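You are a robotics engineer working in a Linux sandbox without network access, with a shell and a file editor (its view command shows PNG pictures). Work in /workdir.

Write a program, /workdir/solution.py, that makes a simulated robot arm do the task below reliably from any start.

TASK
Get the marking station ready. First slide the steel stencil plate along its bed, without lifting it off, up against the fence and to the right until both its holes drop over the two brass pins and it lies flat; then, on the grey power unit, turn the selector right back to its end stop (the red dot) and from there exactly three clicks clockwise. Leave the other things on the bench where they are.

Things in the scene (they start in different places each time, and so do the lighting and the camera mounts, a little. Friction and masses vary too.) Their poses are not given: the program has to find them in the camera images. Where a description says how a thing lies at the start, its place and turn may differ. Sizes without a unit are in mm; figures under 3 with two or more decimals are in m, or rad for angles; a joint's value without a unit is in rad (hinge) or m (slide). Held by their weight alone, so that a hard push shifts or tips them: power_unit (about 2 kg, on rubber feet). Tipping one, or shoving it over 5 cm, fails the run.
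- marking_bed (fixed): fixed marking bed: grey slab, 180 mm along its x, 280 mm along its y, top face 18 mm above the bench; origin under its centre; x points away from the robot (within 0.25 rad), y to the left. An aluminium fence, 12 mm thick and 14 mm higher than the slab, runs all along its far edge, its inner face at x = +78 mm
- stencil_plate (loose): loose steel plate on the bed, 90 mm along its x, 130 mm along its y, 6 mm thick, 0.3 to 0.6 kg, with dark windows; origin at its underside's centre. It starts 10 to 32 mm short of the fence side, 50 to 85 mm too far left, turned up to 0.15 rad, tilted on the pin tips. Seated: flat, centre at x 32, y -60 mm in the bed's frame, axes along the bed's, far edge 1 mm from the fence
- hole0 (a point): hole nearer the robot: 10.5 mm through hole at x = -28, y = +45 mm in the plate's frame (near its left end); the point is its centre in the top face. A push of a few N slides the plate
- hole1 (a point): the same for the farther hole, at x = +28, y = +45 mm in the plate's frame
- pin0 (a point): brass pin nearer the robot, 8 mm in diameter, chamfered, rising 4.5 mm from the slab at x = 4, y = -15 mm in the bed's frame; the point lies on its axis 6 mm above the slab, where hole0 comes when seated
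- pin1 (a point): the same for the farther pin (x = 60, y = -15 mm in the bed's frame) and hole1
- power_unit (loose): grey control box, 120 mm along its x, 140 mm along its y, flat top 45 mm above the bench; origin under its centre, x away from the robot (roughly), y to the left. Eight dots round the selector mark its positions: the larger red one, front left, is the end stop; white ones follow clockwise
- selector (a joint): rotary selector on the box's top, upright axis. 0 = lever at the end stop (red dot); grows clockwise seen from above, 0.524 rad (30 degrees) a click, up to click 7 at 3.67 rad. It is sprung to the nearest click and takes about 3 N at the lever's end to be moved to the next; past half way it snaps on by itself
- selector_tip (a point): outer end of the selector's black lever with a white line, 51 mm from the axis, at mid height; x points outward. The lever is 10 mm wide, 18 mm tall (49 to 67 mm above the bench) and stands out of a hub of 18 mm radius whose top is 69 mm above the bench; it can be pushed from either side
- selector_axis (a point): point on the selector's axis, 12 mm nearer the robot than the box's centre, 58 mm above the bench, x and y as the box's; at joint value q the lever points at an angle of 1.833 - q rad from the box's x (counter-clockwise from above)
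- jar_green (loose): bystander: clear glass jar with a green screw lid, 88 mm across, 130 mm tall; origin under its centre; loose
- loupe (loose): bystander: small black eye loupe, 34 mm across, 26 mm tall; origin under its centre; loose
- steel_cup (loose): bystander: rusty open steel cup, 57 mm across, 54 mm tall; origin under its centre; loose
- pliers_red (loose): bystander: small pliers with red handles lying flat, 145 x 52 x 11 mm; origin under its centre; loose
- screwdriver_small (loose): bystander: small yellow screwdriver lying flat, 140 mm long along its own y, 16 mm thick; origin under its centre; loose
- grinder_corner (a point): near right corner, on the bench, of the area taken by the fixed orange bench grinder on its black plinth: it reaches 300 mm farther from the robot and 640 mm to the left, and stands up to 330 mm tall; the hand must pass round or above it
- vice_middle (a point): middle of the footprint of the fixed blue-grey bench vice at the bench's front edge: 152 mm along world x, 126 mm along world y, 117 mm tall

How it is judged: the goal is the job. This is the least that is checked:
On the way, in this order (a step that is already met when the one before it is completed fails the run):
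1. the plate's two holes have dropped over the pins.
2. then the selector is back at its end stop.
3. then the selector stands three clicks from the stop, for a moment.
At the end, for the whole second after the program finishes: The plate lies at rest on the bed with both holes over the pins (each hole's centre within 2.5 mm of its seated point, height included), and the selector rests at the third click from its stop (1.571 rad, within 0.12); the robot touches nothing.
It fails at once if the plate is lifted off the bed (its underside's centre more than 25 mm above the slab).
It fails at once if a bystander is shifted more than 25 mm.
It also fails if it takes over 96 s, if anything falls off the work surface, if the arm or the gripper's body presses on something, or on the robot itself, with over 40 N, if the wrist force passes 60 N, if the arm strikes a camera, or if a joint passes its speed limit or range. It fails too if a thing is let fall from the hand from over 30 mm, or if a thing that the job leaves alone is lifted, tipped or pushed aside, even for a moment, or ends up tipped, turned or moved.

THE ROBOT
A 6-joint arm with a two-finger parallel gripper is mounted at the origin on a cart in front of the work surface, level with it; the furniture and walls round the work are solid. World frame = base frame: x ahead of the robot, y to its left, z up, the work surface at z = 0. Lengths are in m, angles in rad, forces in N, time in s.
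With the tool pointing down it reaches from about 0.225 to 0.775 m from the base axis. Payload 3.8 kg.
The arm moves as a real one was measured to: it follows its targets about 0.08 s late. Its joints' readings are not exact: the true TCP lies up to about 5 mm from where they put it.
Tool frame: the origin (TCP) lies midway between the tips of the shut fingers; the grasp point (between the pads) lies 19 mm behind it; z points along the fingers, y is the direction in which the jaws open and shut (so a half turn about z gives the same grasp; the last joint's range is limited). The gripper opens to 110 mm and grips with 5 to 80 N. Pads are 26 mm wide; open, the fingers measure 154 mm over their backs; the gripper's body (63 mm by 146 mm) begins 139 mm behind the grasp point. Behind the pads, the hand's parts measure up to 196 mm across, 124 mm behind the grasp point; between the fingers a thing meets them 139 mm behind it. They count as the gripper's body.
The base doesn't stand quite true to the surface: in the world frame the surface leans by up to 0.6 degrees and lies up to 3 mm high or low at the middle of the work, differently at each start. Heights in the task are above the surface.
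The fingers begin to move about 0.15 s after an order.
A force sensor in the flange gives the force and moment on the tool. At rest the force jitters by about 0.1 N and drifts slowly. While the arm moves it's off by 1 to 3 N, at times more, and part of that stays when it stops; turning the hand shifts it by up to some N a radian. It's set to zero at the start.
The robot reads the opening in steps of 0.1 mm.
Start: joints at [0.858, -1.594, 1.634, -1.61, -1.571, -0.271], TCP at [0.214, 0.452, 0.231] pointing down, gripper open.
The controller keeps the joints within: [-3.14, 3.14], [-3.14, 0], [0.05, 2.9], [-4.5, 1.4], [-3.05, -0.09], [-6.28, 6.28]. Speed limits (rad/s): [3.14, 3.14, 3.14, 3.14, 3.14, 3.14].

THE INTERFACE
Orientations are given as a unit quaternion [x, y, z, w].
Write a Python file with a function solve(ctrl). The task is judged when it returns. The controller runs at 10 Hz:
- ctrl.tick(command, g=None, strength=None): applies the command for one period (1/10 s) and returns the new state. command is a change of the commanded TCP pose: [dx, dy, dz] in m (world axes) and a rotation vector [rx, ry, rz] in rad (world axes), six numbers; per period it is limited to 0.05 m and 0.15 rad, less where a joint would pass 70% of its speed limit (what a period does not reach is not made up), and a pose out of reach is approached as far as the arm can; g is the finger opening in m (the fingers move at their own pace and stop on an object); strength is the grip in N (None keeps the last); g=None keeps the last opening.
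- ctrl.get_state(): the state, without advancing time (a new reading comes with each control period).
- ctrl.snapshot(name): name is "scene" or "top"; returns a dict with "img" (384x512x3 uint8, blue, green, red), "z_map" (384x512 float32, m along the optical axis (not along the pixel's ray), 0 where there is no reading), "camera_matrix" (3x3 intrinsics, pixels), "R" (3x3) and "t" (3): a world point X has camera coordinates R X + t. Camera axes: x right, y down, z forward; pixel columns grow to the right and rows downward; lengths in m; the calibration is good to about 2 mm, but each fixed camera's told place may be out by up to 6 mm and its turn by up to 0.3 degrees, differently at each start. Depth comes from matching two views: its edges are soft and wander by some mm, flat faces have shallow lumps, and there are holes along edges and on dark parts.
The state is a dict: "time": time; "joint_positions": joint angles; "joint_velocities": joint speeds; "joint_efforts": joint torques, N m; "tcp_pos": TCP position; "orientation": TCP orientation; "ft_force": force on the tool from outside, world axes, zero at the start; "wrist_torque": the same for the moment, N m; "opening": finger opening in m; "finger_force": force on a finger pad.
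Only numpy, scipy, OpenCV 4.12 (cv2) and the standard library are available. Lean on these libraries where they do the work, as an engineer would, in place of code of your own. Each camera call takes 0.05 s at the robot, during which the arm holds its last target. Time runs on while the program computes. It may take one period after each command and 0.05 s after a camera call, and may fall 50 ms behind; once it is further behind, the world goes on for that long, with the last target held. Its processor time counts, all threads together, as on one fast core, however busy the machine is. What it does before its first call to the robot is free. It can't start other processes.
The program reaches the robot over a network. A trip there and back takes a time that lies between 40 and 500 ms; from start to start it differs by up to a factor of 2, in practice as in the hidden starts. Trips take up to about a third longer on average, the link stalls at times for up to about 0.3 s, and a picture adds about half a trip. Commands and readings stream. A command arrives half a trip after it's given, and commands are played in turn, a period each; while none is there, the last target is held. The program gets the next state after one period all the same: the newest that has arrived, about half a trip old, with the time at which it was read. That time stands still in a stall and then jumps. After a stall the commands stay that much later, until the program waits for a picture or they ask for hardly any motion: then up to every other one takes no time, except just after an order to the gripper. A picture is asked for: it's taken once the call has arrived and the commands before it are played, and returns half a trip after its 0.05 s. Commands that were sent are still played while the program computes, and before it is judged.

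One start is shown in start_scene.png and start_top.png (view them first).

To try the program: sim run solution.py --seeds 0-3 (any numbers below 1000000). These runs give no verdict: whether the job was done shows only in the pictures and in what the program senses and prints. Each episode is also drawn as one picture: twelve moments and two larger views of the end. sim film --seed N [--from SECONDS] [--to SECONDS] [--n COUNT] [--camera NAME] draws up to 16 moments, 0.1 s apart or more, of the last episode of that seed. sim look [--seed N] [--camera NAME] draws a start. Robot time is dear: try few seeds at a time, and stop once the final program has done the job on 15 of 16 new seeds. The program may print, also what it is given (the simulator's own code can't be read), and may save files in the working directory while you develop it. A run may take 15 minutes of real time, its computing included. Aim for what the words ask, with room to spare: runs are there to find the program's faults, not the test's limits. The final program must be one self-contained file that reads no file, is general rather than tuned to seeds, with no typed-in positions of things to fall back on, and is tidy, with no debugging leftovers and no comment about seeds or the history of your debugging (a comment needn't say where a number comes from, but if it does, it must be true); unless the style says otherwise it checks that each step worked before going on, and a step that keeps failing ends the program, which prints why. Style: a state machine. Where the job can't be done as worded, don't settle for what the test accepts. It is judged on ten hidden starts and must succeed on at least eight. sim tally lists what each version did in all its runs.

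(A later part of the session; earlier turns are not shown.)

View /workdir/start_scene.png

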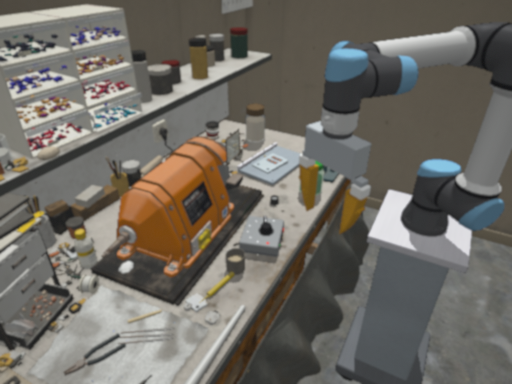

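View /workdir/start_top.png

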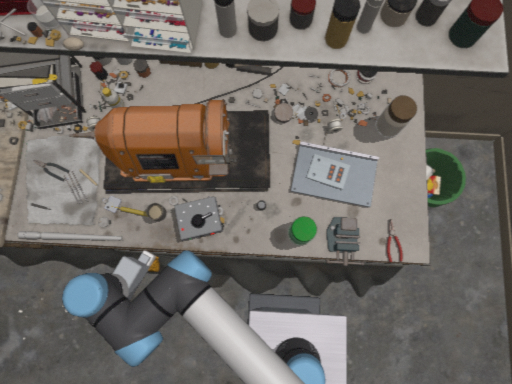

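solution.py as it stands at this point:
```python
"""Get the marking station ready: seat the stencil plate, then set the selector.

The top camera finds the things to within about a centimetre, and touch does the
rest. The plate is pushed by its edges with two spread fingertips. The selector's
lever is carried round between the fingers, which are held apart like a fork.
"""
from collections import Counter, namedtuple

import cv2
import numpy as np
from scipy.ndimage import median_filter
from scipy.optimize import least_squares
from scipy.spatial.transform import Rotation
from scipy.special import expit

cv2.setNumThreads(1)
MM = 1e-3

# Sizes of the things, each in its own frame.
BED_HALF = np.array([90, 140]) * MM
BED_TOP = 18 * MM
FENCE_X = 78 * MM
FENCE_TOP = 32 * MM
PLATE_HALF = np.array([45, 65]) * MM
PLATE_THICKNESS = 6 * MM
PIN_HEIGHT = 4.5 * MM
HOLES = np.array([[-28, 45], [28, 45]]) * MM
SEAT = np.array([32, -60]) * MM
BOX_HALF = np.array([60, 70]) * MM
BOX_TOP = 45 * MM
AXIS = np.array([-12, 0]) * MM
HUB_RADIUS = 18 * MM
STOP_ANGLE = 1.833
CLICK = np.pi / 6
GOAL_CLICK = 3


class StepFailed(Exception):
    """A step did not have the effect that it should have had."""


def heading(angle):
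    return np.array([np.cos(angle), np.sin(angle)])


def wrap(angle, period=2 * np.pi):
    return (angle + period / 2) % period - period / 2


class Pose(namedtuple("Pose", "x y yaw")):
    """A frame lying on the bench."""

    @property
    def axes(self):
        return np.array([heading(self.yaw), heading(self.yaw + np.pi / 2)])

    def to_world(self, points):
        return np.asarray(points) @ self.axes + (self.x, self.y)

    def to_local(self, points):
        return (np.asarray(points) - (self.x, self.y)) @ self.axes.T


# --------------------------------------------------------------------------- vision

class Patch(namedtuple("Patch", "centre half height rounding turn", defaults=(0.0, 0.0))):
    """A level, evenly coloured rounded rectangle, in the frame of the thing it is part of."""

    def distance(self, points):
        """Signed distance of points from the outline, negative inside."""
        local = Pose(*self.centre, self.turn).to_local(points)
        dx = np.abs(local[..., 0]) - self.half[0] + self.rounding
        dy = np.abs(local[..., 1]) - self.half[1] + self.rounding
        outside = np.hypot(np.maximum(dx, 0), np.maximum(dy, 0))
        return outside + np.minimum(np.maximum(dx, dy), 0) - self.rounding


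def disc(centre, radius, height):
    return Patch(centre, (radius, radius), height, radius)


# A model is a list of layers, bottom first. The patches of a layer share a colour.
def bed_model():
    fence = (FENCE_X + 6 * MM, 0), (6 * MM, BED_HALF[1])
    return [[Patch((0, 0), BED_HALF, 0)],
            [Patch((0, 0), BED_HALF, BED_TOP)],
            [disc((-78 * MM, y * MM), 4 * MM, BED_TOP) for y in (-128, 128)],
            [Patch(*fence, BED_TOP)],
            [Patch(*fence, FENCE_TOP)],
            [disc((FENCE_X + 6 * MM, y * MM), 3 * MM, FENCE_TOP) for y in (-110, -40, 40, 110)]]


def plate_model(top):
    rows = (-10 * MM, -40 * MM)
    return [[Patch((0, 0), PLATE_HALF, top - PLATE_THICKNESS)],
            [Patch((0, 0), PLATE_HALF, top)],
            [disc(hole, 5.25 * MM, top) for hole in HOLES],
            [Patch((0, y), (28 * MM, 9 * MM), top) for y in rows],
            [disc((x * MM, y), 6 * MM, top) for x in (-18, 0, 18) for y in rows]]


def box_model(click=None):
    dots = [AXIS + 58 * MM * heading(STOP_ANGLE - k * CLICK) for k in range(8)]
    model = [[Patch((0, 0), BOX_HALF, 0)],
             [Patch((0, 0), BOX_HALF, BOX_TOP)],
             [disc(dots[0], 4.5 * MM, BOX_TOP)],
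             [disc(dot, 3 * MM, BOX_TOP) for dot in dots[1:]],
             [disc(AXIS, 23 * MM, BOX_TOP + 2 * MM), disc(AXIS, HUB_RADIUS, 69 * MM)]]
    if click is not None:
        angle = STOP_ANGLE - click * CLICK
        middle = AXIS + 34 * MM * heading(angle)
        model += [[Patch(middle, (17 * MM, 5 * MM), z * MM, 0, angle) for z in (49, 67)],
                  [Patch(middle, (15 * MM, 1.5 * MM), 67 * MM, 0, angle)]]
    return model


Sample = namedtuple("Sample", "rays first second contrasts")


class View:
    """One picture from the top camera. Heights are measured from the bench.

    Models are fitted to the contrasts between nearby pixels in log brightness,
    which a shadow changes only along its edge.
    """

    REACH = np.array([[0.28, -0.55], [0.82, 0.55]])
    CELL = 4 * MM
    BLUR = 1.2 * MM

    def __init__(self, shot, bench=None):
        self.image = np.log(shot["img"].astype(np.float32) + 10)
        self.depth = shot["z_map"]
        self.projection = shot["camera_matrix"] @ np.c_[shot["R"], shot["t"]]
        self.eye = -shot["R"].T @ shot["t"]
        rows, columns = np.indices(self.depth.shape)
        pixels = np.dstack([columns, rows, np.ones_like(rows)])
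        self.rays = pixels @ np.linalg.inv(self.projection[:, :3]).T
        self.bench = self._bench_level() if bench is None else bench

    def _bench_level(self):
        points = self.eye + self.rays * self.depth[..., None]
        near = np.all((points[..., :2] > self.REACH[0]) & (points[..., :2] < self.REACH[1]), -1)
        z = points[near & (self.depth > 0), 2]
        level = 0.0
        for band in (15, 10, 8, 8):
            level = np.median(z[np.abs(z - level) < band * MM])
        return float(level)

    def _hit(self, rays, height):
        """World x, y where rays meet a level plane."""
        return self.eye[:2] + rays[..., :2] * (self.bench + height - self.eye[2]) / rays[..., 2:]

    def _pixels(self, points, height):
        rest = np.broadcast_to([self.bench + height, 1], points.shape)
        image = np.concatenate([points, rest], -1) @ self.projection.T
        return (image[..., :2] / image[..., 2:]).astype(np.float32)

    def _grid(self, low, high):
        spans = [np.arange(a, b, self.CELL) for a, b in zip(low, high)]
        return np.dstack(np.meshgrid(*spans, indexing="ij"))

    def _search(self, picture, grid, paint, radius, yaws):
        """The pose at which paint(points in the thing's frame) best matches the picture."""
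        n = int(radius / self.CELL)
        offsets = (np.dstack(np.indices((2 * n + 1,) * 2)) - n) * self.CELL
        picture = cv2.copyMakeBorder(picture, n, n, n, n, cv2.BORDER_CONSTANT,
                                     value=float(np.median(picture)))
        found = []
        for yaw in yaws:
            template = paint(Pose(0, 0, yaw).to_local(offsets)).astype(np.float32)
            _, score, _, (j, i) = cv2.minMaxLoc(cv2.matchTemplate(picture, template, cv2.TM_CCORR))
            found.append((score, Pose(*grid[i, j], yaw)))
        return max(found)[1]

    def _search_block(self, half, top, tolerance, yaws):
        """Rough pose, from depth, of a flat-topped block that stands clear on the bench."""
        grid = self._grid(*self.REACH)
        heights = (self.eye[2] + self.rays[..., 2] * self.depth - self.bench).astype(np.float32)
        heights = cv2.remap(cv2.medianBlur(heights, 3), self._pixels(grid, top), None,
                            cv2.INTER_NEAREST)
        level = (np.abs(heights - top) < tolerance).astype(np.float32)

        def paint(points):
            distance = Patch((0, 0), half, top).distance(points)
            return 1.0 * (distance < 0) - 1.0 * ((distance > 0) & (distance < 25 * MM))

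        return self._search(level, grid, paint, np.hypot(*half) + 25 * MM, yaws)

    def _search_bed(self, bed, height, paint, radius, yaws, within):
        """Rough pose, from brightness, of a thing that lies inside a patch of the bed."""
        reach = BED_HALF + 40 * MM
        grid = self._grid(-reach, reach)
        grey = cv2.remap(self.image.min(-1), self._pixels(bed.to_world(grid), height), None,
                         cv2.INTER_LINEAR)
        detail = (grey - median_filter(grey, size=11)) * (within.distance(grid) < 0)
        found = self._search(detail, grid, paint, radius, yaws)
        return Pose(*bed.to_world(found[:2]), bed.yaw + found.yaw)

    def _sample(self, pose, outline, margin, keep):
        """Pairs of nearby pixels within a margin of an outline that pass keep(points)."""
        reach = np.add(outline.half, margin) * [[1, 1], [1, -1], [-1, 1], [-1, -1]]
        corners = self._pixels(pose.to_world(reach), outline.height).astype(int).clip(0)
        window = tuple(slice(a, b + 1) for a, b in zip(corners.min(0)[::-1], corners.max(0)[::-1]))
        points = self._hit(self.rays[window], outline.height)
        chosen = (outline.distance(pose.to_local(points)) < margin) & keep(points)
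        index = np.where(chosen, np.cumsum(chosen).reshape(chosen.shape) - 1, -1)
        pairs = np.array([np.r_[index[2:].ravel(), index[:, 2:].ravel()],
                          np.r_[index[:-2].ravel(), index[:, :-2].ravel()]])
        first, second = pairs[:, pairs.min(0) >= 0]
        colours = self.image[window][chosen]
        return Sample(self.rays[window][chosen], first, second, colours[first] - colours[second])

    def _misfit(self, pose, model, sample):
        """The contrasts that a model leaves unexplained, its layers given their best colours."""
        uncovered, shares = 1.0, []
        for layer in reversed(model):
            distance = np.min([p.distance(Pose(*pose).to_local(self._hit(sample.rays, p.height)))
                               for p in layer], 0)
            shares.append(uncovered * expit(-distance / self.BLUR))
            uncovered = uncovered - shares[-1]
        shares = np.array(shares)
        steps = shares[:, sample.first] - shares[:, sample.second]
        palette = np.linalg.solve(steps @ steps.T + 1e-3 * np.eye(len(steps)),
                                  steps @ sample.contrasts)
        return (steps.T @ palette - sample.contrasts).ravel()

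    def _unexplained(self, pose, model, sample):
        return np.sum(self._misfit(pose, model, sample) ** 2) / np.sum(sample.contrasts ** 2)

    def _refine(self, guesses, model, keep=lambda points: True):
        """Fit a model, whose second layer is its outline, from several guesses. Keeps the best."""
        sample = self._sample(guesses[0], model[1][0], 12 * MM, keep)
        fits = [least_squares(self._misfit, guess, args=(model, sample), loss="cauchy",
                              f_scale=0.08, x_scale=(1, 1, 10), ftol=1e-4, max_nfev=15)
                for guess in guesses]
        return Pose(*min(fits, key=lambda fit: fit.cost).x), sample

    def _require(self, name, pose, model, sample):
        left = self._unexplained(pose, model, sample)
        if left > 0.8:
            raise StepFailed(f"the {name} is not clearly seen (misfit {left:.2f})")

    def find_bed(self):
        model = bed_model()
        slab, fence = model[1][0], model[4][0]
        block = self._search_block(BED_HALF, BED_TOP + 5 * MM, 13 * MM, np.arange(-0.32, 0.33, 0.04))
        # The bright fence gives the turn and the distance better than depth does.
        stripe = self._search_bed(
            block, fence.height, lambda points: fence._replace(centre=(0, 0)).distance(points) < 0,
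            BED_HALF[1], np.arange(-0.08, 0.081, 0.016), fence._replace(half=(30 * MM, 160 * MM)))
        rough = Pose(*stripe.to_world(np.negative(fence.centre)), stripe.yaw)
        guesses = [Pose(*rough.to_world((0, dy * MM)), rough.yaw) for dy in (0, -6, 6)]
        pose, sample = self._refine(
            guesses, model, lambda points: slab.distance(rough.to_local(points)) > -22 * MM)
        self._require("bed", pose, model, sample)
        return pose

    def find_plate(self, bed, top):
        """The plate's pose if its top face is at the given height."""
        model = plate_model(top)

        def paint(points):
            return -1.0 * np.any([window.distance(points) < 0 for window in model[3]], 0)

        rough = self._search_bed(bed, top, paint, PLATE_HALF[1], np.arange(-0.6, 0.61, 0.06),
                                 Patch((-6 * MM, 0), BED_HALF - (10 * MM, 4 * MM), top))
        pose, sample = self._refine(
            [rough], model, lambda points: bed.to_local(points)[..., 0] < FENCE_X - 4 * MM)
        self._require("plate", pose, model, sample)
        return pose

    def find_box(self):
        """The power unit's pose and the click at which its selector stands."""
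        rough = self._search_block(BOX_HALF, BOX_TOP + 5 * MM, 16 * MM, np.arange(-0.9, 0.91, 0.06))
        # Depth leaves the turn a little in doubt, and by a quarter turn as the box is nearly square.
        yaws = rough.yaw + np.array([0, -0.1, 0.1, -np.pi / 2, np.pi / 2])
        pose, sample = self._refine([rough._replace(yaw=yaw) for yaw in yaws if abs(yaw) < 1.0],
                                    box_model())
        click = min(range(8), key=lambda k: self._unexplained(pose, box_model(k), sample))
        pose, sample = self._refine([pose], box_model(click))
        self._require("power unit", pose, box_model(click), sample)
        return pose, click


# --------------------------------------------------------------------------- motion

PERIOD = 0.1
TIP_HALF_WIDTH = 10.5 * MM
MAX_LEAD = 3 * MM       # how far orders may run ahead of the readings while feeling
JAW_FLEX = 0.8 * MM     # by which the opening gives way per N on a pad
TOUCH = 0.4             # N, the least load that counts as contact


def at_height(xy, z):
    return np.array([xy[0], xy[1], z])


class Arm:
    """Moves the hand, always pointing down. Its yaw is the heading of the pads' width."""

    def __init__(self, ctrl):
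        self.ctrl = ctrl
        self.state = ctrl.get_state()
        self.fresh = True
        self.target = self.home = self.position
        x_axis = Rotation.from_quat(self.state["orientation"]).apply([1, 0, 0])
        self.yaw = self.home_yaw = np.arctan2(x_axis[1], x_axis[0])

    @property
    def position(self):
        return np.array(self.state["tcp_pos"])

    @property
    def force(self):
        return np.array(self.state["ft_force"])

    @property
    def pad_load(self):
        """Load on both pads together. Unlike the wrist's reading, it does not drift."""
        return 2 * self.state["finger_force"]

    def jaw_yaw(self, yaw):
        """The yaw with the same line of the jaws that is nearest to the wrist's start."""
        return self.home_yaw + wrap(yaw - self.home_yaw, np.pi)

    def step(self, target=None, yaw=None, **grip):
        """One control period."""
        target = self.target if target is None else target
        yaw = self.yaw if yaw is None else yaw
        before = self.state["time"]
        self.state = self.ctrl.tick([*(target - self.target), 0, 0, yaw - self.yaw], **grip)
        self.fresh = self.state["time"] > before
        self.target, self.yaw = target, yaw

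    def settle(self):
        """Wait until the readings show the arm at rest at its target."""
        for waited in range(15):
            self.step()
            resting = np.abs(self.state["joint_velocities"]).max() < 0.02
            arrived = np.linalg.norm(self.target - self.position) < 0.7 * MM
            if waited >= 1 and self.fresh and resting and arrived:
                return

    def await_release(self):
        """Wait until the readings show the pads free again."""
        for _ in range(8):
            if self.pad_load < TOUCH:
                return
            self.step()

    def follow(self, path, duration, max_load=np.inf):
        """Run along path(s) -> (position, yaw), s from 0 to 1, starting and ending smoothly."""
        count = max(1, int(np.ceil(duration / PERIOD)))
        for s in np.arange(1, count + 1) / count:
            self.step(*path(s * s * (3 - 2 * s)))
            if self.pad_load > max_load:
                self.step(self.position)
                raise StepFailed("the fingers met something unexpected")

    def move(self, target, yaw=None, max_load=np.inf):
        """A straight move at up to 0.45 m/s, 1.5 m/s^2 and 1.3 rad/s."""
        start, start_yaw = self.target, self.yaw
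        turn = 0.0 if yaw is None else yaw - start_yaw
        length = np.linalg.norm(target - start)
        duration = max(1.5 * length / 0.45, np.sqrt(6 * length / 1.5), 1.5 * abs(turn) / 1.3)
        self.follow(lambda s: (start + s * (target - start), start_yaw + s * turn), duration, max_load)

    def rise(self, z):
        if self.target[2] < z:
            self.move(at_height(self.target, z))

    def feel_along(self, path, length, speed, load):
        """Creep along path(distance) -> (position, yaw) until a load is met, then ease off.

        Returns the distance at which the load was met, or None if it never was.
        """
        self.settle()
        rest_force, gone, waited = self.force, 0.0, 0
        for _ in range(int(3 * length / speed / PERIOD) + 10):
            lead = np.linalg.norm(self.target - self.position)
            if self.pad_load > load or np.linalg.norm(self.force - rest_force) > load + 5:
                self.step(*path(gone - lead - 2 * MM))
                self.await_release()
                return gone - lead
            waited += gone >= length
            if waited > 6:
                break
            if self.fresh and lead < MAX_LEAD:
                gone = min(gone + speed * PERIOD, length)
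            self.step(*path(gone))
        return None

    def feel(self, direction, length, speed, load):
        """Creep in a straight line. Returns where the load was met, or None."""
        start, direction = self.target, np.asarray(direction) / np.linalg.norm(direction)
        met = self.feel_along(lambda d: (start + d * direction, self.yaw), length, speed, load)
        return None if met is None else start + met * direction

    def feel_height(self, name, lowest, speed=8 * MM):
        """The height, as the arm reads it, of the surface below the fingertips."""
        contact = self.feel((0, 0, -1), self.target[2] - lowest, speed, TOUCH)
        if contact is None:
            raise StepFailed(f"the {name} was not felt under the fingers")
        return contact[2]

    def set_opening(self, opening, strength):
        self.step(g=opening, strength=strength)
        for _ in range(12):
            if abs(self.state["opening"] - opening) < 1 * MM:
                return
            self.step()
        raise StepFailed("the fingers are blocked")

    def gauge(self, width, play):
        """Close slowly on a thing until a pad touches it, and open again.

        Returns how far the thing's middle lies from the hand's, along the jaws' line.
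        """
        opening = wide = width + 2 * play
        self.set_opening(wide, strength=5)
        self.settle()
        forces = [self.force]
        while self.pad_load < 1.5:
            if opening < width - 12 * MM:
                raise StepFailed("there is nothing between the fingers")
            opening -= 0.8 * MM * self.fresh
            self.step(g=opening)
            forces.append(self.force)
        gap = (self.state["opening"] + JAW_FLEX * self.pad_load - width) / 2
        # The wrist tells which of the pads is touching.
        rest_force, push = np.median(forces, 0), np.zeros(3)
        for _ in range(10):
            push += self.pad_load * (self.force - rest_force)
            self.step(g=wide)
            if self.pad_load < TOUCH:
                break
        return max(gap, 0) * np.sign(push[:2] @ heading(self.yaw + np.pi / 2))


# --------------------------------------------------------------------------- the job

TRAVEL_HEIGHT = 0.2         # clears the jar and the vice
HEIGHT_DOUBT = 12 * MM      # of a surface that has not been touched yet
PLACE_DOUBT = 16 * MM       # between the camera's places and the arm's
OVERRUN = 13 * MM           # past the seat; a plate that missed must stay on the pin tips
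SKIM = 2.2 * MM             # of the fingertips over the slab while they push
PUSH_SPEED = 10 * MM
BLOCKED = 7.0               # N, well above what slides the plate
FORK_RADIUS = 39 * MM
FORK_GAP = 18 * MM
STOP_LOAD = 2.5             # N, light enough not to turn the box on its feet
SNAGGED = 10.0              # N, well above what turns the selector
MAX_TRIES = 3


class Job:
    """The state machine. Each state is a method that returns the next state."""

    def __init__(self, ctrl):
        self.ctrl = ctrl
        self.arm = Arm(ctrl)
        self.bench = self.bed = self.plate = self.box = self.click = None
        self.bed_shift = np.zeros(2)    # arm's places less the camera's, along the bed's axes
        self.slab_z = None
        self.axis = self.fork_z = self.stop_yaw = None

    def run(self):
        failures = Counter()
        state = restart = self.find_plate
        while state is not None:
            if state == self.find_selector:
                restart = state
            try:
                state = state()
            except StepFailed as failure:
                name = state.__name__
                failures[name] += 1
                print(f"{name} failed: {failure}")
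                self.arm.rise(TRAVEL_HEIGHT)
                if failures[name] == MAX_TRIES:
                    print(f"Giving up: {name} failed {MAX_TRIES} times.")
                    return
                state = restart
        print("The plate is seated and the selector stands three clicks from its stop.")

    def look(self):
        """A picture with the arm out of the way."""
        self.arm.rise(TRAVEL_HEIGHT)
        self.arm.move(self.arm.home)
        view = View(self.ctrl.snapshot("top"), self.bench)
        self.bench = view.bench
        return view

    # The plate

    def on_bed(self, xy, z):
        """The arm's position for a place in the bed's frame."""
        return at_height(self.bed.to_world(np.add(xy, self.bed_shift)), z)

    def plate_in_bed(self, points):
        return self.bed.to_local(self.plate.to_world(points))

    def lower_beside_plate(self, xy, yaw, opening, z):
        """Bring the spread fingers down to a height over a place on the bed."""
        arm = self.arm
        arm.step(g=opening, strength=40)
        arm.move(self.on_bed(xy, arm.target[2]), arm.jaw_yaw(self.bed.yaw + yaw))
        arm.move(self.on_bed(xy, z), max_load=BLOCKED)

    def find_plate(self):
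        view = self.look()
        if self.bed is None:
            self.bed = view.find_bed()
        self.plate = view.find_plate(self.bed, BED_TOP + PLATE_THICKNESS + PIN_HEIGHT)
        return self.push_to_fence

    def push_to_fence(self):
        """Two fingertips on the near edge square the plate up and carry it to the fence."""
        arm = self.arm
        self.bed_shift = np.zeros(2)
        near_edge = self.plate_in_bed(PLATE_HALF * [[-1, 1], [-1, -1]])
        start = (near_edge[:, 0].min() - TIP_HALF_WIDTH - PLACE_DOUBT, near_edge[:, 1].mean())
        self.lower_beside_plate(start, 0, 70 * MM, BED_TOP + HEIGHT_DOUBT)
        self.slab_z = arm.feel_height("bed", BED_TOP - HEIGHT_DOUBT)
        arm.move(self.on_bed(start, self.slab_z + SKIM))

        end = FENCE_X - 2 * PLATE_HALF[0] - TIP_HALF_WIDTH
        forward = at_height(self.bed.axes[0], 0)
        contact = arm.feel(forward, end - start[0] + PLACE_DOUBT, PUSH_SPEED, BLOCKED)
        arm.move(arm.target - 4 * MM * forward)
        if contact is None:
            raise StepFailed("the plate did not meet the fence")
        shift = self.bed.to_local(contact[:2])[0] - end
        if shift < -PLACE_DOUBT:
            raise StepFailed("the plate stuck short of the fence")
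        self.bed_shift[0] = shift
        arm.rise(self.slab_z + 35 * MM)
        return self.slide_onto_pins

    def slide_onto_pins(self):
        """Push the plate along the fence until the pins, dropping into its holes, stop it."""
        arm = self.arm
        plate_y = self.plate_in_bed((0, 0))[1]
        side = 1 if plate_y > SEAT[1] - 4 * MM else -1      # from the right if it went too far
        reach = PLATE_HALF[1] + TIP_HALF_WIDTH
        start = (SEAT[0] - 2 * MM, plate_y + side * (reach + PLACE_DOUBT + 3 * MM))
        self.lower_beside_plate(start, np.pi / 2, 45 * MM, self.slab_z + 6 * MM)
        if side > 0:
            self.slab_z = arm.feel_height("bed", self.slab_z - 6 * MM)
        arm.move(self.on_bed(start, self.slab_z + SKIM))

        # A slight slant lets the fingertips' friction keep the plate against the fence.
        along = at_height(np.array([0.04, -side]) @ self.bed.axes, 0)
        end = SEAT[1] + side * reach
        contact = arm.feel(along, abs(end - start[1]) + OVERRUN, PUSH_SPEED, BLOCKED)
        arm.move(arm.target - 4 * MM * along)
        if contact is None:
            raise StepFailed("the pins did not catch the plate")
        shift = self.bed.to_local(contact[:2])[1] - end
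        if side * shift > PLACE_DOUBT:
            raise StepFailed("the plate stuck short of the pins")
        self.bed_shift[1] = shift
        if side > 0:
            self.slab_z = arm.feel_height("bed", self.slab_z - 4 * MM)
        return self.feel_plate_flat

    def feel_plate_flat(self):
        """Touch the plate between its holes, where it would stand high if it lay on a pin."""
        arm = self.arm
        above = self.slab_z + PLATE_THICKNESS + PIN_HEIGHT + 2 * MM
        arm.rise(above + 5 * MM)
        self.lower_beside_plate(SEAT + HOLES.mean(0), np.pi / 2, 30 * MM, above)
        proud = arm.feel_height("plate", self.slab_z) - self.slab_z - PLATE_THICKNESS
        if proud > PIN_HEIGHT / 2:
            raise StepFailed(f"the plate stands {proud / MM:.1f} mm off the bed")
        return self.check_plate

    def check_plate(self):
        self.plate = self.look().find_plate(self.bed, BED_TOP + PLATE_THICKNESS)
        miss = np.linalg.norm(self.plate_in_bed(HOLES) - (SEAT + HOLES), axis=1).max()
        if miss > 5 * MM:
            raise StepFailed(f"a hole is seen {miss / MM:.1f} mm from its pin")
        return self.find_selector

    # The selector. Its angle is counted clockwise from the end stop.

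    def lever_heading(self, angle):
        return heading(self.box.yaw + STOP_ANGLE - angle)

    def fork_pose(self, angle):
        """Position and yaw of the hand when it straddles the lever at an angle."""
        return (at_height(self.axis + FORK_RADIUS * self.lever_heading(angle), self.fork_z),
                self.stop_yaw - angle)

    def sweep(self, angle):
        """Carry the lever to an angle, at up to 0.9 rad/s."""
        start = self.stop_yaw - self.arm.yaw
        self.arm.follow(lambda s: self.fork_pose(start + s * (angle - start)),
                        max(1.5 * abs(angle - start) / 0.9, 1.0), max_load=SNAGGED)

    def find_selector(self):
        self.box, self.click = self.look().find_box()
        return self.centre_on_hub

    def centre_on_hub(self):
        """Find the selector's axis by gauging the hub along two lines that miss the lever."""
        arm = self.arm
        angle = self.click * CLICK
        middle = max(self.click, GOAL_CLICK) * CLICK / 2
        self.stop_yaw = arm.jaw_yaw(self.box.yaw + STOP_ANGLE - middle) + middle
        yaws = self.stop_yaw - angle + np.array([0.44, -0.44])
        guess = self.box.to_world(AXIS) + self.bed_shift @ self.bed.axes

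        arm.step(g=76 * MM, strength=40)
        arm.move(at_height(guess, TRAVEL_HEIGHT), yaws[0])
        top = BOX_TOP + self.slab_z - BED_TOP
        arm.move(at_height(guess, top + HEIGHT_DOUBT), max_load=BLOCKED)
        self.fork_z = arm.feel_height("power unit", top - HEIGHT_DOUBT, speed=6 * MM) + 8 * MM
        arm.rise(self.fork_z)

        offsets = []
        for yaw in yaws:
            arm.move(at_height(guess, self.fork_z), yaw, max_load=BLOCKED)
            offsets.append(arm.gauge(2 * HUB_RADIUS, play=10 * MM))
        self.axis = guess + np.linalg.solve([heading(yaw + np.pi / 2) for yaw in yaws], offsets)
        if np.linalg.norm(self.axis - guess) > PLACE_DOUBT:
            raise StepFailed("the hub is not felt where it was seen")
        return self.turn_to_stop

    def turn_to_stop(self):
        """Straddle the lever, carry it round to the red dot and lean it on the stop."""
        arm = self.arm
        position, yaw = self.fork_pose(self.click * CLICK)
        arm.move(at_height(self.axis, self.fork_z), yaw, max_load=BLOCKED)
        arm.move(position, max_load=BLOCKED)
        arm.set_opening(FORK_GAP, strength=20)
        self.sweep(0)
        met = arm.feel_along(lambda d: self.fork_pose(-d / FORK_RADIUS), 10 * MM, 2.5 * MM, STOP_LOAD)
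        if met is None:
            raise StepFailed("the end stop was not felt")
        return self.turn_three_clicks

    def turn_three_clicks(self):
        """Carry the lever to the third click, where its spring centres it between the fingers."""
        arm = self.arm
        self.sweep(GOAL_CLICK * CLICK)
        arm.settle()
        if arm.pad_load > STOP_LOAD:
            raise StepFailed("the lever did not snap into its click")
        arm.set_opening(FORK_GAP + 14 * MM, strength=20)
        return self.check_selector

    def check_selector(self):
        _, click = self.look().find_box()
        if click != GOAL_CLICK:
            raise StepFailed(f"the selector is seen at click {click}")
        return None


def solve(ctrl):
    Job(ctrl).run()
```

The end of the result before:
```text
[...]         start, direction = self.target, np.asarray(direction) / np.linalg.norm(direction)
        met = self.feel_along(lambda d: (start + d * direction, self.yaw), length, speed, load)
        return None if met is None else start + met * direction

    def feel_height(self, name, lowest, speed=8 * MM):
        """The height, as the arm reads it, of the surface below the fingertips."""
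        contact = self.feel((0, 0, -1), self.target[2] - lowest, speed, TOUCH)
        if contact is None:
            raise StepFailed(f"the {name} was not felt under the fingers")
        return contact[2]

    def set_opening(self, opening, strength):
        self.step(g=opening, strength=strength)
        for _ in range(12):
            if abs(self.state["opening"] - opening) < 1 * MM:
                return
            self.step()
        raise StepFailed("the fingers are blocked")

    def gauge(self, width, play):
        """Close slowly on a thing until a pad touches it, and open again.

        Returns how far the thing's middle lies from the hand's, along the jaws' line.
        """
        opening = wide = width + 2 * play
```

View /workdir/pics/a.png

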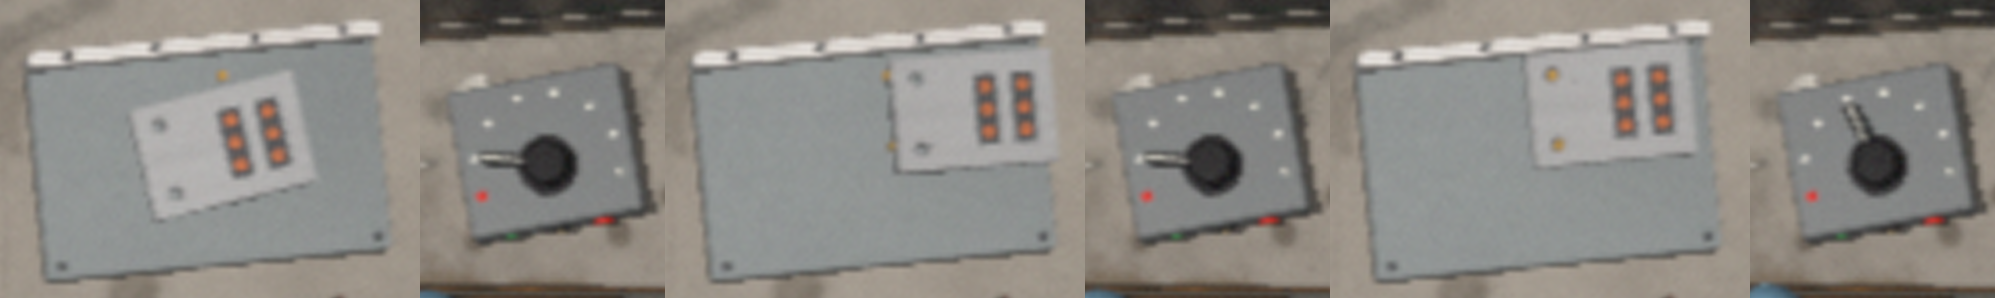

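```bash
cd /workdir; python3 - <<'E'
s=open('p_arm.py').read()
def rep(a,b):
    global s
    assert a in s,a
    s=s.replace(a,b)
rep('''        """One control period."""
        target = self.target if target is None else target
''','''        """One control period, kept within the controller's longest step."""
        shift = np.zeros(3) if target is None else target - self.target
        shift *= MAX_STEP / max(np.linalg.norm(shift), MAX_STEP)
''')
rep("[*(target - self.target), 0, 0","[*shift, 0, 0")
rep("self.target, self.yaw = target, yaw","self.target, self.yaw = self.target + shift, yaw")
rep("PERIOD = 0.1\n","PERIOD = 0.1\nMAX_STEP = 0.05\n")
rep("Unlike the wrist's reading, it does not drift.","Unlike the wrist's reading, it is zero when they are free.")
rep("        arm.rise(self.slab_z + 35 * MM)\n","        arm.rise(self.slab_z + 35 * MM)\n")
open('p_arm.py','w').write(s)
E
cat p_head.py p_arm.py > solution.py; sed -n '420,700p' solution.py; sim run solution.py --seeds 2000-2007
```

```text
        Returns how far the thing's middle lies from the hand's, along the jaws' line.
        """
        opening = wide = width + 2 * play
        self.set_opening(wide, strength=5)
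        self.settle()
        forces = [self.force]
        while self.pad_load < 1.5:
            if opening < width - 12 * MM:
                raise StepFailed("there is nothing between the fingers")
            opening -= 0.8 * MM * self.fresh
            self.step(g=opening)
            forces.append(self.force)
        gap = (self.state["opening"] + JAW_FLEX * self.pad_load - width) / 2
        # The wrist tells which of the pads is touching.
        rest_force, push = np.median(forces, 0), np.zeros(3)
        for _ in range(10):
            push += self.pad_load * (self.force - rest_force)
            self.step(g=wide)
            if self.pad_load < TOUCH:
                break
        return max(gap, 0) * np.sign(push[:2] @ heading(self.yaw + np.pi / 2))


# --------------------------------------------------------------------------- the job

TRAVEL_HEIGHT = 0.2         # clears the jar and the vice
HEIGHT_DOUBT = 12 * MM      # of a surface that has not been touched yet
PLACE_DOUBT = 16 * MM       # between the camera's places and the arm's
OVERRUN = 13 * MM           # past the seat; a plate that missed must stay on the pin tips
SKIM = 2.2 * MM             # of the fingertips over the slab while they push
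PUSH_SPEED = 10 * MM
BLOCKED = 7.0               # N, well above what slides the plate
FORK_RADIUS = 39 * MM
FORK_GAP = 18 * MM
STOP_LOAD = 2.5             # N, light enough not to turn the box on its feet
SNAGGED = 10.0              # N, well above what turns the selector
MAX_TRIES = 3


class Job:
    """The state machine. Each state is a method that returns the next state."""

    def __init__(self, ctrl):
        self.ctrl = ctrl
        self.arm = Arm(ctrl)
        self.bench = self.bed = self.plate = self.box = self.click = None
        self.bed_shift = np.zeros(2)    # arm's places less the camera's, along the bed's axes
        self.slab_z = None
        self.axis = self.fork_z = self.stop_yaw = None

    def run(self):
        failures = Counter()
        state = restart = self.find_plate
        while state is not None:
            if state == self.find_selector:
                restart = state
            try:
                state = state()
            except StepFailed as failure:
                name = state.__name__
                failures[name] += 1
                print(f"{name} failed: {failure}")
                self.arm.rise(TRAVEL_HEIGHT)
                if failures[name] == MAX_TRIES:
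                    print(f"Giving up: {name} failed {MAX_TRIES} times.")
                    return
                state = restart
        print("The plate is seated and the selector stands three clicks from its stop.")

    def look(self):
        """A picture with the arm out of the way."""
        self.arm.rise(TRAVEL_HEIGHT)
        self.arm.move(self.arm.home)
        view = View(self.ctrl.snapshot("top"), self.bench)
        self.bench = view.bench
        return view

    # The plate

    def on_bed(self, xy, z):
        """The arm's position for a place in the bed's frame."""
        return at_height(self.bed.to_world(np.add(xy, self.bed_shift)), z)

    def plate_in_bed(self, points):
        return self.bed.to_local(self.plate.to_world(points))

    def lower_beside_plate(self, xy, yaw, opening, z):
        """Bring the spread fingers down to a height over a place on the bed."""
        arm = self.arm
        arm.step(g=opening, strength=40)
        arm.move(self.on_bed(xy, arm.target[2]), arm.jaw_yaw(self.bed.yaw + yaw))
        arm.move(self.on_bed(xy, z), max_load=BLOCKED)

    def find_plate(self):
        view = self.look()
        if self.bed is None:
            self.bed = view.find_bed()
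        self.plate = view.find_plate(self.bed, BED_TOP + PLATE_THICKNESS + PIN_HEIGHT)
        return self.push_to_fence

    def push_to_fence(self):
        """Two fingertips on the near edge square the plate up and carry it to the fence."""
        arm = self.arm
        self.bed_shift = np.zeros(2)
        near_edge = self.plate_in_bed(PLATE_HALF * [[-1, 1], [-1, -1]])
        start = (near_edge[:, 0].min() - TIP_HALF_WIDTH - PLACE_DOUBT, near_edge[:, 1].mean())
        self.lower_beside_plate(start, 0, 70 * MM, BED_TOP + HEIGHT_DOUBT)
        self.slab_z = arm.feel_height("bed", BED_TOP - HEIGHT_DOUBT)
        arm.move(self.on_bed(start, self.slab_z + SKIM))

        end = FENCE_X - 2 * PLATE_HALF[0] - TIP_HALF_WIDTH
        forward = at_height(self.bed.axes[0], 0)
        contact = arm.feel(forward, end - start[0] + PLACE_DOUBT, PUSH_SPEED, BLOCKED)
        arm.move(arm.target - 4 * MM * forward)
        if contact is None:
            raise StepFailed("the plate did not meet the fence")
        shift = self.bed.to_local(contact[:2])[0] - end
        if shift < -PLACE_DOUBT:
            raise StepFailed("the plate stuck short of the fence")
        self.bed_shift[0] = shift
        arm.rise(self.slab_z + 35 * MM)
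        return self.slide_onto_pins

    def slide_onto_pins(self):
        """Push the plate along the fence until the pins, dropping into its holes, stop it."""
        arm = self.arm
        plate_y = self.plate_in_bed((0, 0))[1]
        side = 1 if plate_y > SEAT[1] - 4 * MM else -1      # from the right if it went too far
        reach = PLATE_HALF[1] + TIP_HALF_WIDTH
        start = (SEAT[0] - 2 * MM, plate_y + side * (reach + PLACE_DOUBT + 3 * MM))
        self.lower_beside_plate(start, np.pi / 2, 45 * MM, self.slab_z + 6 * MM)
        if side > 0:
            self.slab_z = arm.feel_height("bed", self.slab_z - 6 * MM)
        arm.move(self.on_bed(start, self.slab_z + SKIM))

        # A slight slant lets the fingertips' friction keep the plate against the fence.
        along = at_height(np.array([0.04, -side]) @ self.bed.axes, 0)
        end = SEAT[1] + side * reach
        contact = arm.feel(along, abs(end - start[1]) + OVERRUN, PUSH_SPEED, BLOCKED)
        arm.move(arm.target - 4 * MM * along)
        if contact is None:
            raise StepFailed("the pins did not catch the plate")
        shift = self.bed.to_local(contact[:2])[1] - end
        if side * shift > PLACE_DOUBT:
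            raise StepFailed("the plate stuck short of the pins")
        self.bed_shift[1] = shift
        if side > 0:
            self.slab_z = arm.feel_height("bed", self.slab_z - 4 * MM)
        return self.feel_plate_flat

    def feel_plate_flat(self):
        """Touch the plate between its holes, where it would stand high if it lay on a pin."""
        arm = self.arm
        above = self.slab_z + PLATE_THICKNESS + PIN_HEIGHT + 2 * MM
        arm.rise(above + 5 * MM)
        self.lower_beside_plate(SEAT + HOLES.mean(0), np.pi / 2, 30 * MM, above)
        proud = arm.feel_height("plate", self.slab_z) - self.slab_z - PLATE_THICKNESS
        if proud > PIN_HEIGHT / 2:
            raise StepFailed(f"the plate stands {proud / MM:.1f} mm off the bed")
        return self.check_plate

    def check_plate(self):
        self.plate = self.look().find_plate(self.bed, BED_TOP + PLATE_THICKNESS)
        miss = np.linalg.norm(self.plate_in_bed(HOLES) - (SEAT + HOLES), axis=1).max()
        if miss > 5 * MM:
            raise StepFailed(f"a hole is seen {miss / MM:.1f} mm from its pin")
        return self.find_selector

    # The selector. Its angle is counted clockwise from the end stop.

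    def lever_heading(self, angle):
        return heading(self.box.yaw + STOP_ANGLE - angle)

    def fork_pose(self, angle):
        """Position and yaw of the hand when it straddles the lever at an angle."""
        return (at_height(self.axis + FORK_RADIUS * self.lever_heading(angle), self.fork_z),
                self.stop_yaw - angle)

    def sweep(self, angle):
        """Carry the lever to an angle, at up to 0.9 rad/s."""
        start = self.stop_yaw - self.arm.yaw
        self.arm.follow(lambda s: self.fork_pose(start + s * (angle - start)),
                        max(1.5 * abs(angle - start) / 0.9, 1.0), max_load=SNAGGED)

    def find_selector(self):
        self.box, self.click = self.look().find_box()
        return self.centre_on_hub

    def centre_on_hub(self):
        """Find the selector's axis by gauging the hub along two lines that miss the lever."""
        arm = self.arm
        angle = self.click * CLICK
        middle = max(self.click, GOAL_CLICK) * CLICK / 2
        self.stop_yaw = arm.jaw_yaw(self.box.yaw + STOP_ANGLE - middle) + middle
        yaws = self.stop_yaw - angle + np.array([0.44, -0.44])
        guess = self.box.to_world(AXIS) + self.bed_shift @ self.bed.axes

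        arm.step(g=76 * MM, strength=40)
        arm.move(at_height(guess, TRAVEL_HEIGHT), yaws[0])
        top = BOX_TOP + self.slab_z - BED_TOP
        arm.move(at_height(guess, top + HEIGHT_DOUBT), max_load=BLOCKED)
        self.fork_z = arm.feel_height("power unit", top - HEIGHT_DOUBT, speed=6 * MM) + 8 * MM
        arm.rise(self.fork_z)

        offsets = []
        for yaw in yaws:
            arm.move(at_height(guess, self.fork_z), yaw, max_load=BLOCKED)
            offsets.append(arm.gauge(2 * HUB_RADIUS, play=10 * MM))
        self.axis = guess + np.linalg.solve([heading(yaw + np.pi / 2) for yaw in yaws], offsets)
        if np.linalg.norm(self.axis - guess) > PLACE_DOUBT:
            raise StepFailed("the hub is not felt where it was seen")
        return self.turn_to_stop

    def turn_to_stop(self):
        """Straddle the lever, carry it round to the red dot and lean it on the stop."""
        arm = self.arm
        position, yaw = self.fork_pose(self.click * CLICK)
        arm.move(at_height(self.axis, self.fork_z), yaw, max_load=BLOCKED)
        arm.move(position, max_load=BLOCKED)
        arm.set_opening(FORK_GAP, strength=20)
        self.sweep(0)
        met = arm.feel_along(lambda d: self.fork_pose(-d / FORK_RADIUS), 10 * MM, 2.5 * MM, STOP_LOAD)
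        if met is None:
            raise StepFailed("the end stop was not felt")
        return self.turn_three_clicks

    def turn_three_clicks(self):
        """Carry the lever to the third click, where its spring centres it between the fingers."""
        arm = self.arm
        self.sweep(GOAL_CLICK * CLICK)
        arm.settle()
        if arm.pad_load > STOP_LOAD:
            raise StepFailed("the lever did not snap into its click")
        arm.set_opening(FORK_GAP + 14 * MM, strength=20)
        return self.check_selector

    def check_selector(self):
        _, click = self.look().find_box()
        if click != GOAL_CLICK:
            raise StepFailed(f"the selector is seen at click {click}")
        return None


def solve(ctrl):
    Job(ctrl).run()
seed 2000: ran (61.5 s, 0.62 s of it while the program computed)
  peaks (forces smoothed over 0.04 s; joint_speed as a share of its limit): {'wrist_N': 18.57, 'joint_speed': 0.38}
  printed:
    The plate is seated and the selector stands three clicks from its stop.
seed 2001: ran (66.67 s, 1.01 s of it while the program computed)
  peaks (forces smoothed over 0.04 s; joint_speed as a share of its limit): {'wrist_N': 17.68, 'joint_speed': 0.38}
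  printed:
    The plate is seated and the selector stands three clicks from its stop.
seed 2002: ran (65.49 s, 0.65 s of it while the program computed)
  peaks (forces smoothed over 0.04 s; joint_speed as a share of its limit): {'wrist_N': 17.88, 'joint_speed': 0.36}
  printed:
    The plate is seated and the selector stands three clicks from its stop.
seed 2003: ran (61.82 s, 0.77 s of it while the program computed)
  peaks (forces smoothed over 0.04 s; joint_speed as a share of its limit): {'wrist_N': 15.09, 'joint_speed': 0.38}
  printed:
    The plate is seated and the selector stands three clicks from its stop.
seed 2004: ran (58.91 s, 0.7 s of it while the program computed)
  peaks (forces smoothed over 0.04 s; joint_speed as a share of its limit): {'wrist_N': 14.46, 'joint_speed': 0.38}
  printed:
    The plate is seated and the selector stands three clicks from its stop.
seed 2005: ran (59.38 s, 0.92 s of it while the program computed)
  peaks (forces smoothed over 0.04 s; joint_speed as a share of its limit): {'wrist_N': 14.72, 'joint_speed': 0.38}
  printed:
    The plate is seated and the selector stands three clicks from its stop.
seed 2006: ran (59.92 s, 0.78 s of it while the program computed)
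  peaks (forces smoothed over 0.04 s; joint_speed as a share of its limit): {'wrist_N': 19.22, 'joint_speed': 0.38}
  printed:
    The plate is seated and the selector stands three clicks from its stop.
seed 2007: ran (62.33 s, 0.61 s of it while the program computed)
  peaks (forces smoothed over 0.04 s; joint_speed as a share of its limit): {'wrist_N': 18.01, 'joint_speed': 0.38}
  printed:
    The plate is seated and the selector stands three clicks from its stop.
seed 2000 drawn, picture: /workdir/pics/film_56_2000.png
seed 2001 drawn, picture: /workdir/pics/film_56_2001.png
seed 2002 drawn, picture: /workdir/pics/film_56_2002.png
seed 2003 drawn, picture: /workdir/pics/film_56_2003.png
seed 2004 drawn, picture: /workdir/pics/film_56_2004.png
seed 2005 drawn, picture: /workdir/pics/film_56_2005.png
seed 2006 drawn, picture: /workdir/pics/film_56_2006.png
seed 2007 drawn, picture: /workdir/pics/film_56_2007.png
8 run
```

```bash
cd /workdir; sim run solution.py --seeds 2008-2015 | grep -v drawn; for s in $(seq 2000 2015); do sim look --seed $s --camera top; done | tail -2; ls pics | tail -40; sim tally | tail -8
```

```text
seed 2008: ran (63.43 s, 0.72 s of it while the program computed)
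  peaks (forces smoothed over 0.04 s; joint_speed as a share of its limit): {'wrist_N': 13.48, 'joint_speed': 0.38}
  printed:
    The plate is seated and the selector stands three clicks from its stop.
seed 2009: ran (65.33 s, 0.88 s of it while the program computed)
  peaks (forces smoothed over 0.04 s; joint_speed as a share of its limit): {'wrist_N': 19.92, 'joint_speed': 0.38}
  printed:
    The plate is seated and the selector stands three clicks from its stop.
seed 2010: ran (62.08 s, 1.12 s of it while the program computed)
  peaks (forces smoothed over 0.04 s; joint_speed as a share of its limit): {'wrist_N': 16.79, 'joint_speed': 0.38}
  printed:
    The plate is seated and the selector stands three clicks from its stop.
seed 2011: ran (58.89 s, 0.64 s of it while the program computed)
  peaks (forces smoothed over 0.04 s; joint_speed as a share of its limit): {'wrist_N': 17.18, 'joint_speed': 0.38}
  printed:
    The plate is seated and the selector stands three clicks from its stop.
seed 2012: ran (62.94 s, 0.78 s of it while the program computed)
  peaks (forces smoothed over 0.04 s; joint_speed as a share of its limit): {'wrist_N': 20.54, 'joint_speed': 0.38}
  printed:
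    The plate is seated and the selector stands three clicks from its stop.
seed 2013: ran (64.31 s, 0.86 s of it while the program computed)
  peaks (forces smoothed over 0.04 s; joint_speed as a share of its limit): {'wrist_N': 15.26, 'joint_speed': 0.38}
  printed:
    The plate is seated and the selector stands three clicks from its stop.
seed 2014: ran (61.98 s, 0.77 s of it while the program computed)
  peaks (forces smoothed over 0.04 s; joint_speed as a share of its limit): {'wrist_N': 19.29, 'joint_speed': 0.38}
  printed:
    The plate is seated and the selector stands three clicks from its stop.
seed 2015: ran (58.5 s, 0.72 s of it while the program computed)
  peaks (forces smoothed over 0.04 s; joint_speed as a share of its limit): {'wrist_N': 17.69, 'joint_speed': 0.38}
  printed:
    The plate is seated and the selector stands three clicks from its stop.
8 run
picture: /workdir/pics/look_17.png
picture: /workdir/pics/look_18.png
film_45_101.png
film_46_0.png
film_47_0.png
film_48_0.png
film_56_2000.png
film_56_2001.png
film_56_2002.png
film_56_2003.png
film_56_2004.png
film_56_2005.png
film_56_2006.png
film_56_2007.png
film_64_2008.png
film_64_2009.png
film_64_2010.png
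film_64_2011.png
film_64_2012.png
film_64_2013.png
film_64_2014.png
film_64_2015.png
film_7_0.png
film_9_1.png
film_9_2.png
look_1.png
look_10.png
look_11.png
look_12.png
look_13.png
look_14.png
look_15.png
look_16.png
look_17.png
look_18.png
look_3.png
look_4.png
look_5.png
look_6.png
look_7.png
look_8.png
look_9.png
version 3, t.py: 2 runs, on seeds 1-2; peak wrist force 18 N, highest fall 0 mm, largest shift of a thing to be left alone 0 mm
version 4, grab.py: 30 runs, on seeds 100-129; peak wrist force 0 N, highest fall 0 mm, largest shift of a thing to be left alone 0 mm
version 5, t.py: 4 runs, on seeds 102,116-118; peak wrist force 21 N, highest fall 0 mm, largest shift of a thing to be left alone 0 mm
version 6, t.py: 2 runs, on seeds 101,118; peak wrist force 22 N, highest fall 0 mm, largest shift of a thing to be left alone 0 mm
version 7, t2.py: 1 runs, on seeds 0; peak wrist force 12 N, highest fall 0 mm, largest shift of a thing to be left alone 0 mm
version 8, t2.py: 1 runs, on seeds 0; peak wrist force 14 N, highest fall 0 mm, largest shift of a thing to be left alone 0 mm
version 9, t2.py: 1 runs, on seeds 0; peak wrist force 18 N, highest fall 0 mm, largest shift of a thing to be left alone 0 mm
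version 10, solution.py as it stands: 16 runs, on seeds 2000-2015; peak wrist force 20 N, highest fall 0 mm, largest shift of a thing to be left alone 0 mm
```

```bash
cd /workdir; python3 - <<'E'
import cv2,glob,numpy as np
o=[]
for s in range(2000,2016):
    im=cv2.imread(glob.glob(f'pics/film_*_{s}.png')[0])[675:,:600][135:305,170:490]
    im=cv2.resize(im,None,fx=2,fy=2,interpolation=cv2.INTER_CUBIC);cv2.putText(im,str(s),(5,22),0,.8,(255,255,255),2);o.append(im)
for n in(0,1): cv2.imwrite(f'pics/{"ab"[n]}.png',np.vstack([np.hstack(o[i:i+2]) for i in range(8*n,8*n+8,2)]))
E
```

View /workdir/pics/a.png

View /workdir/pics/b.png

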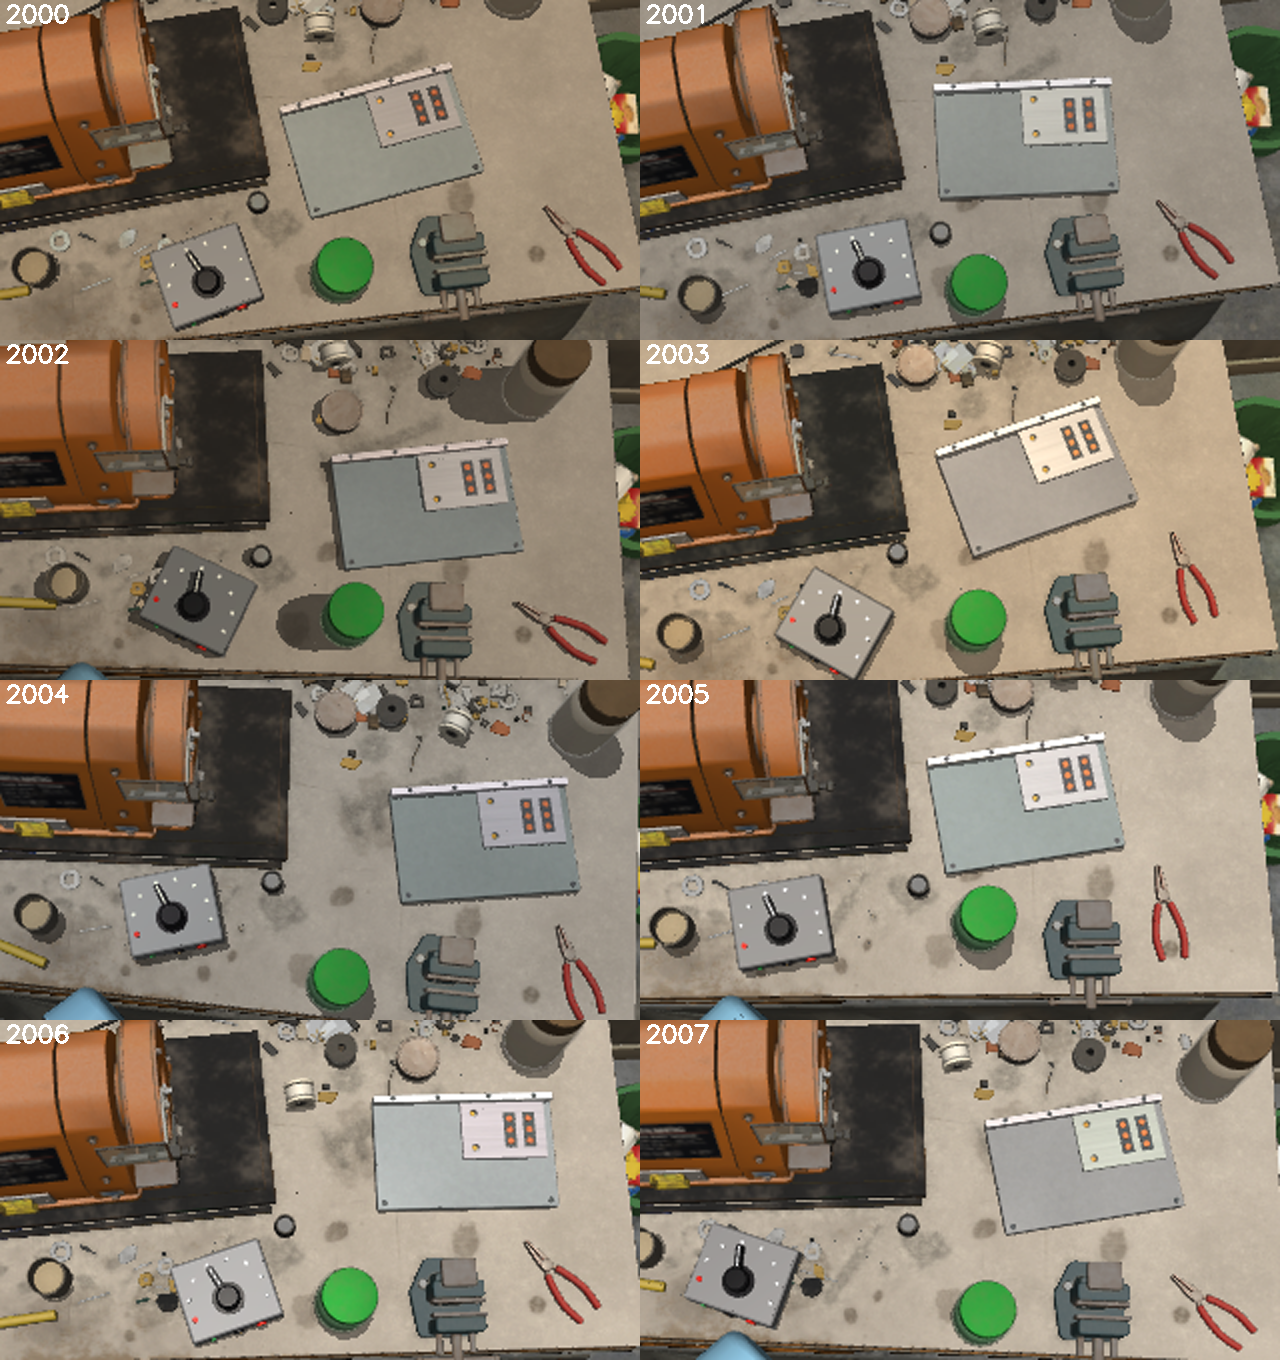

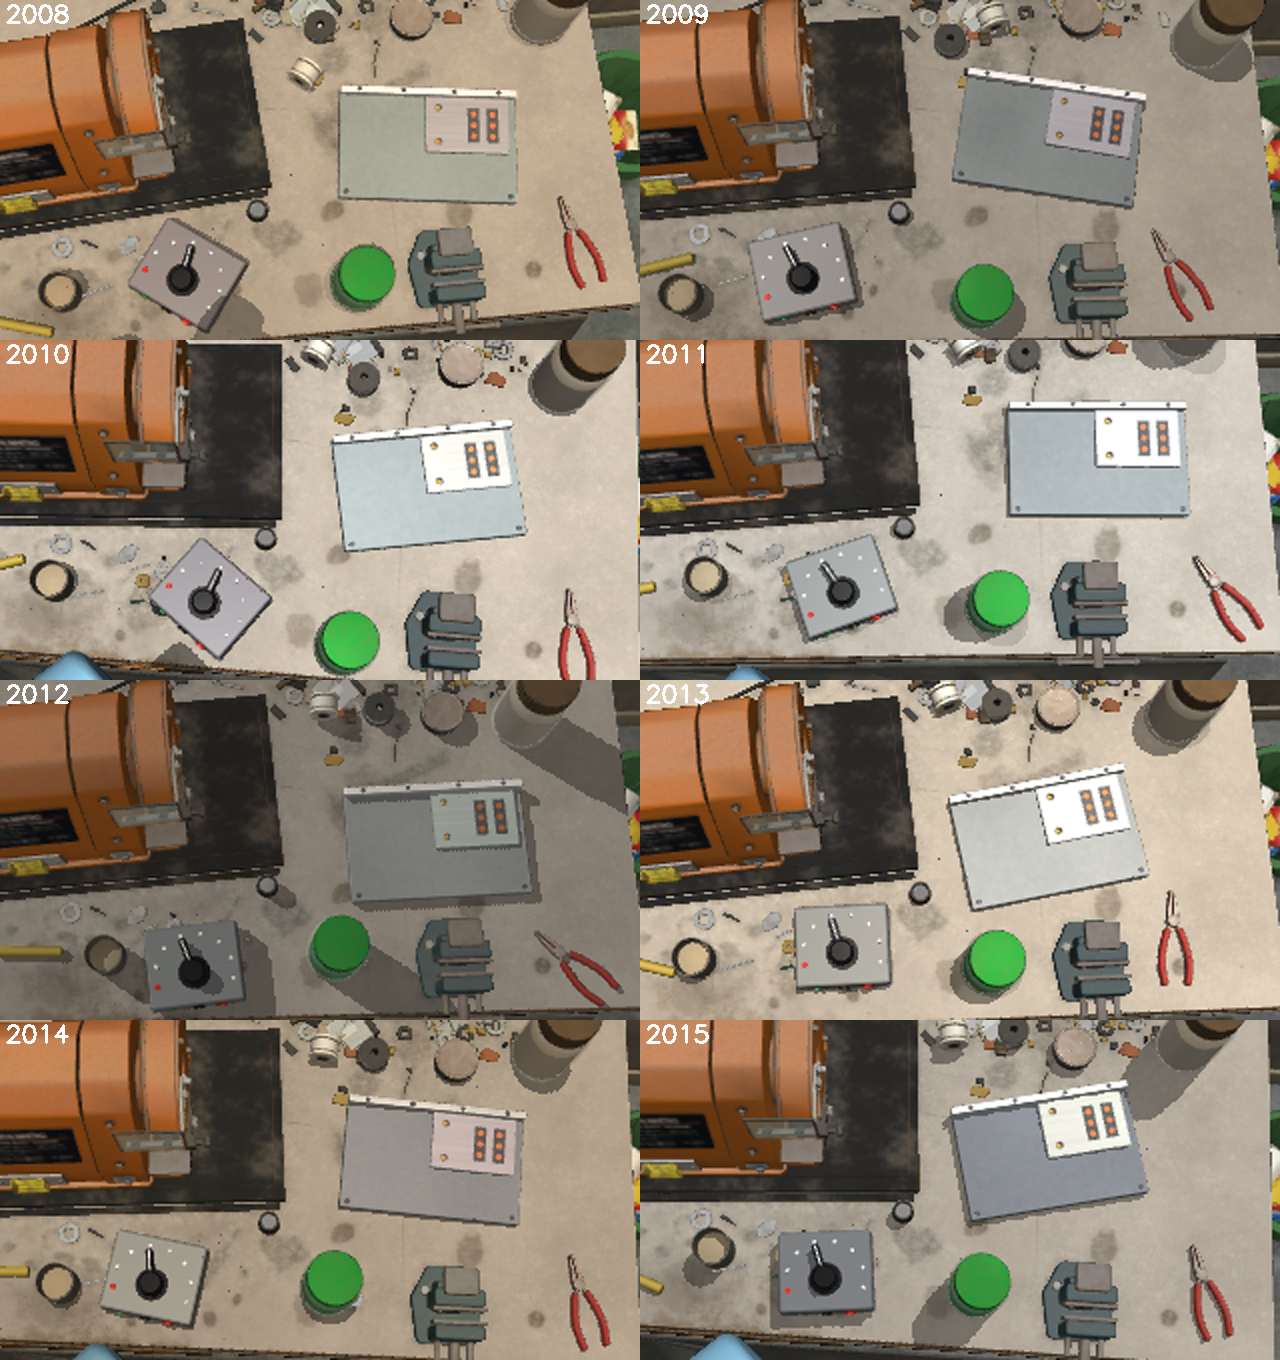

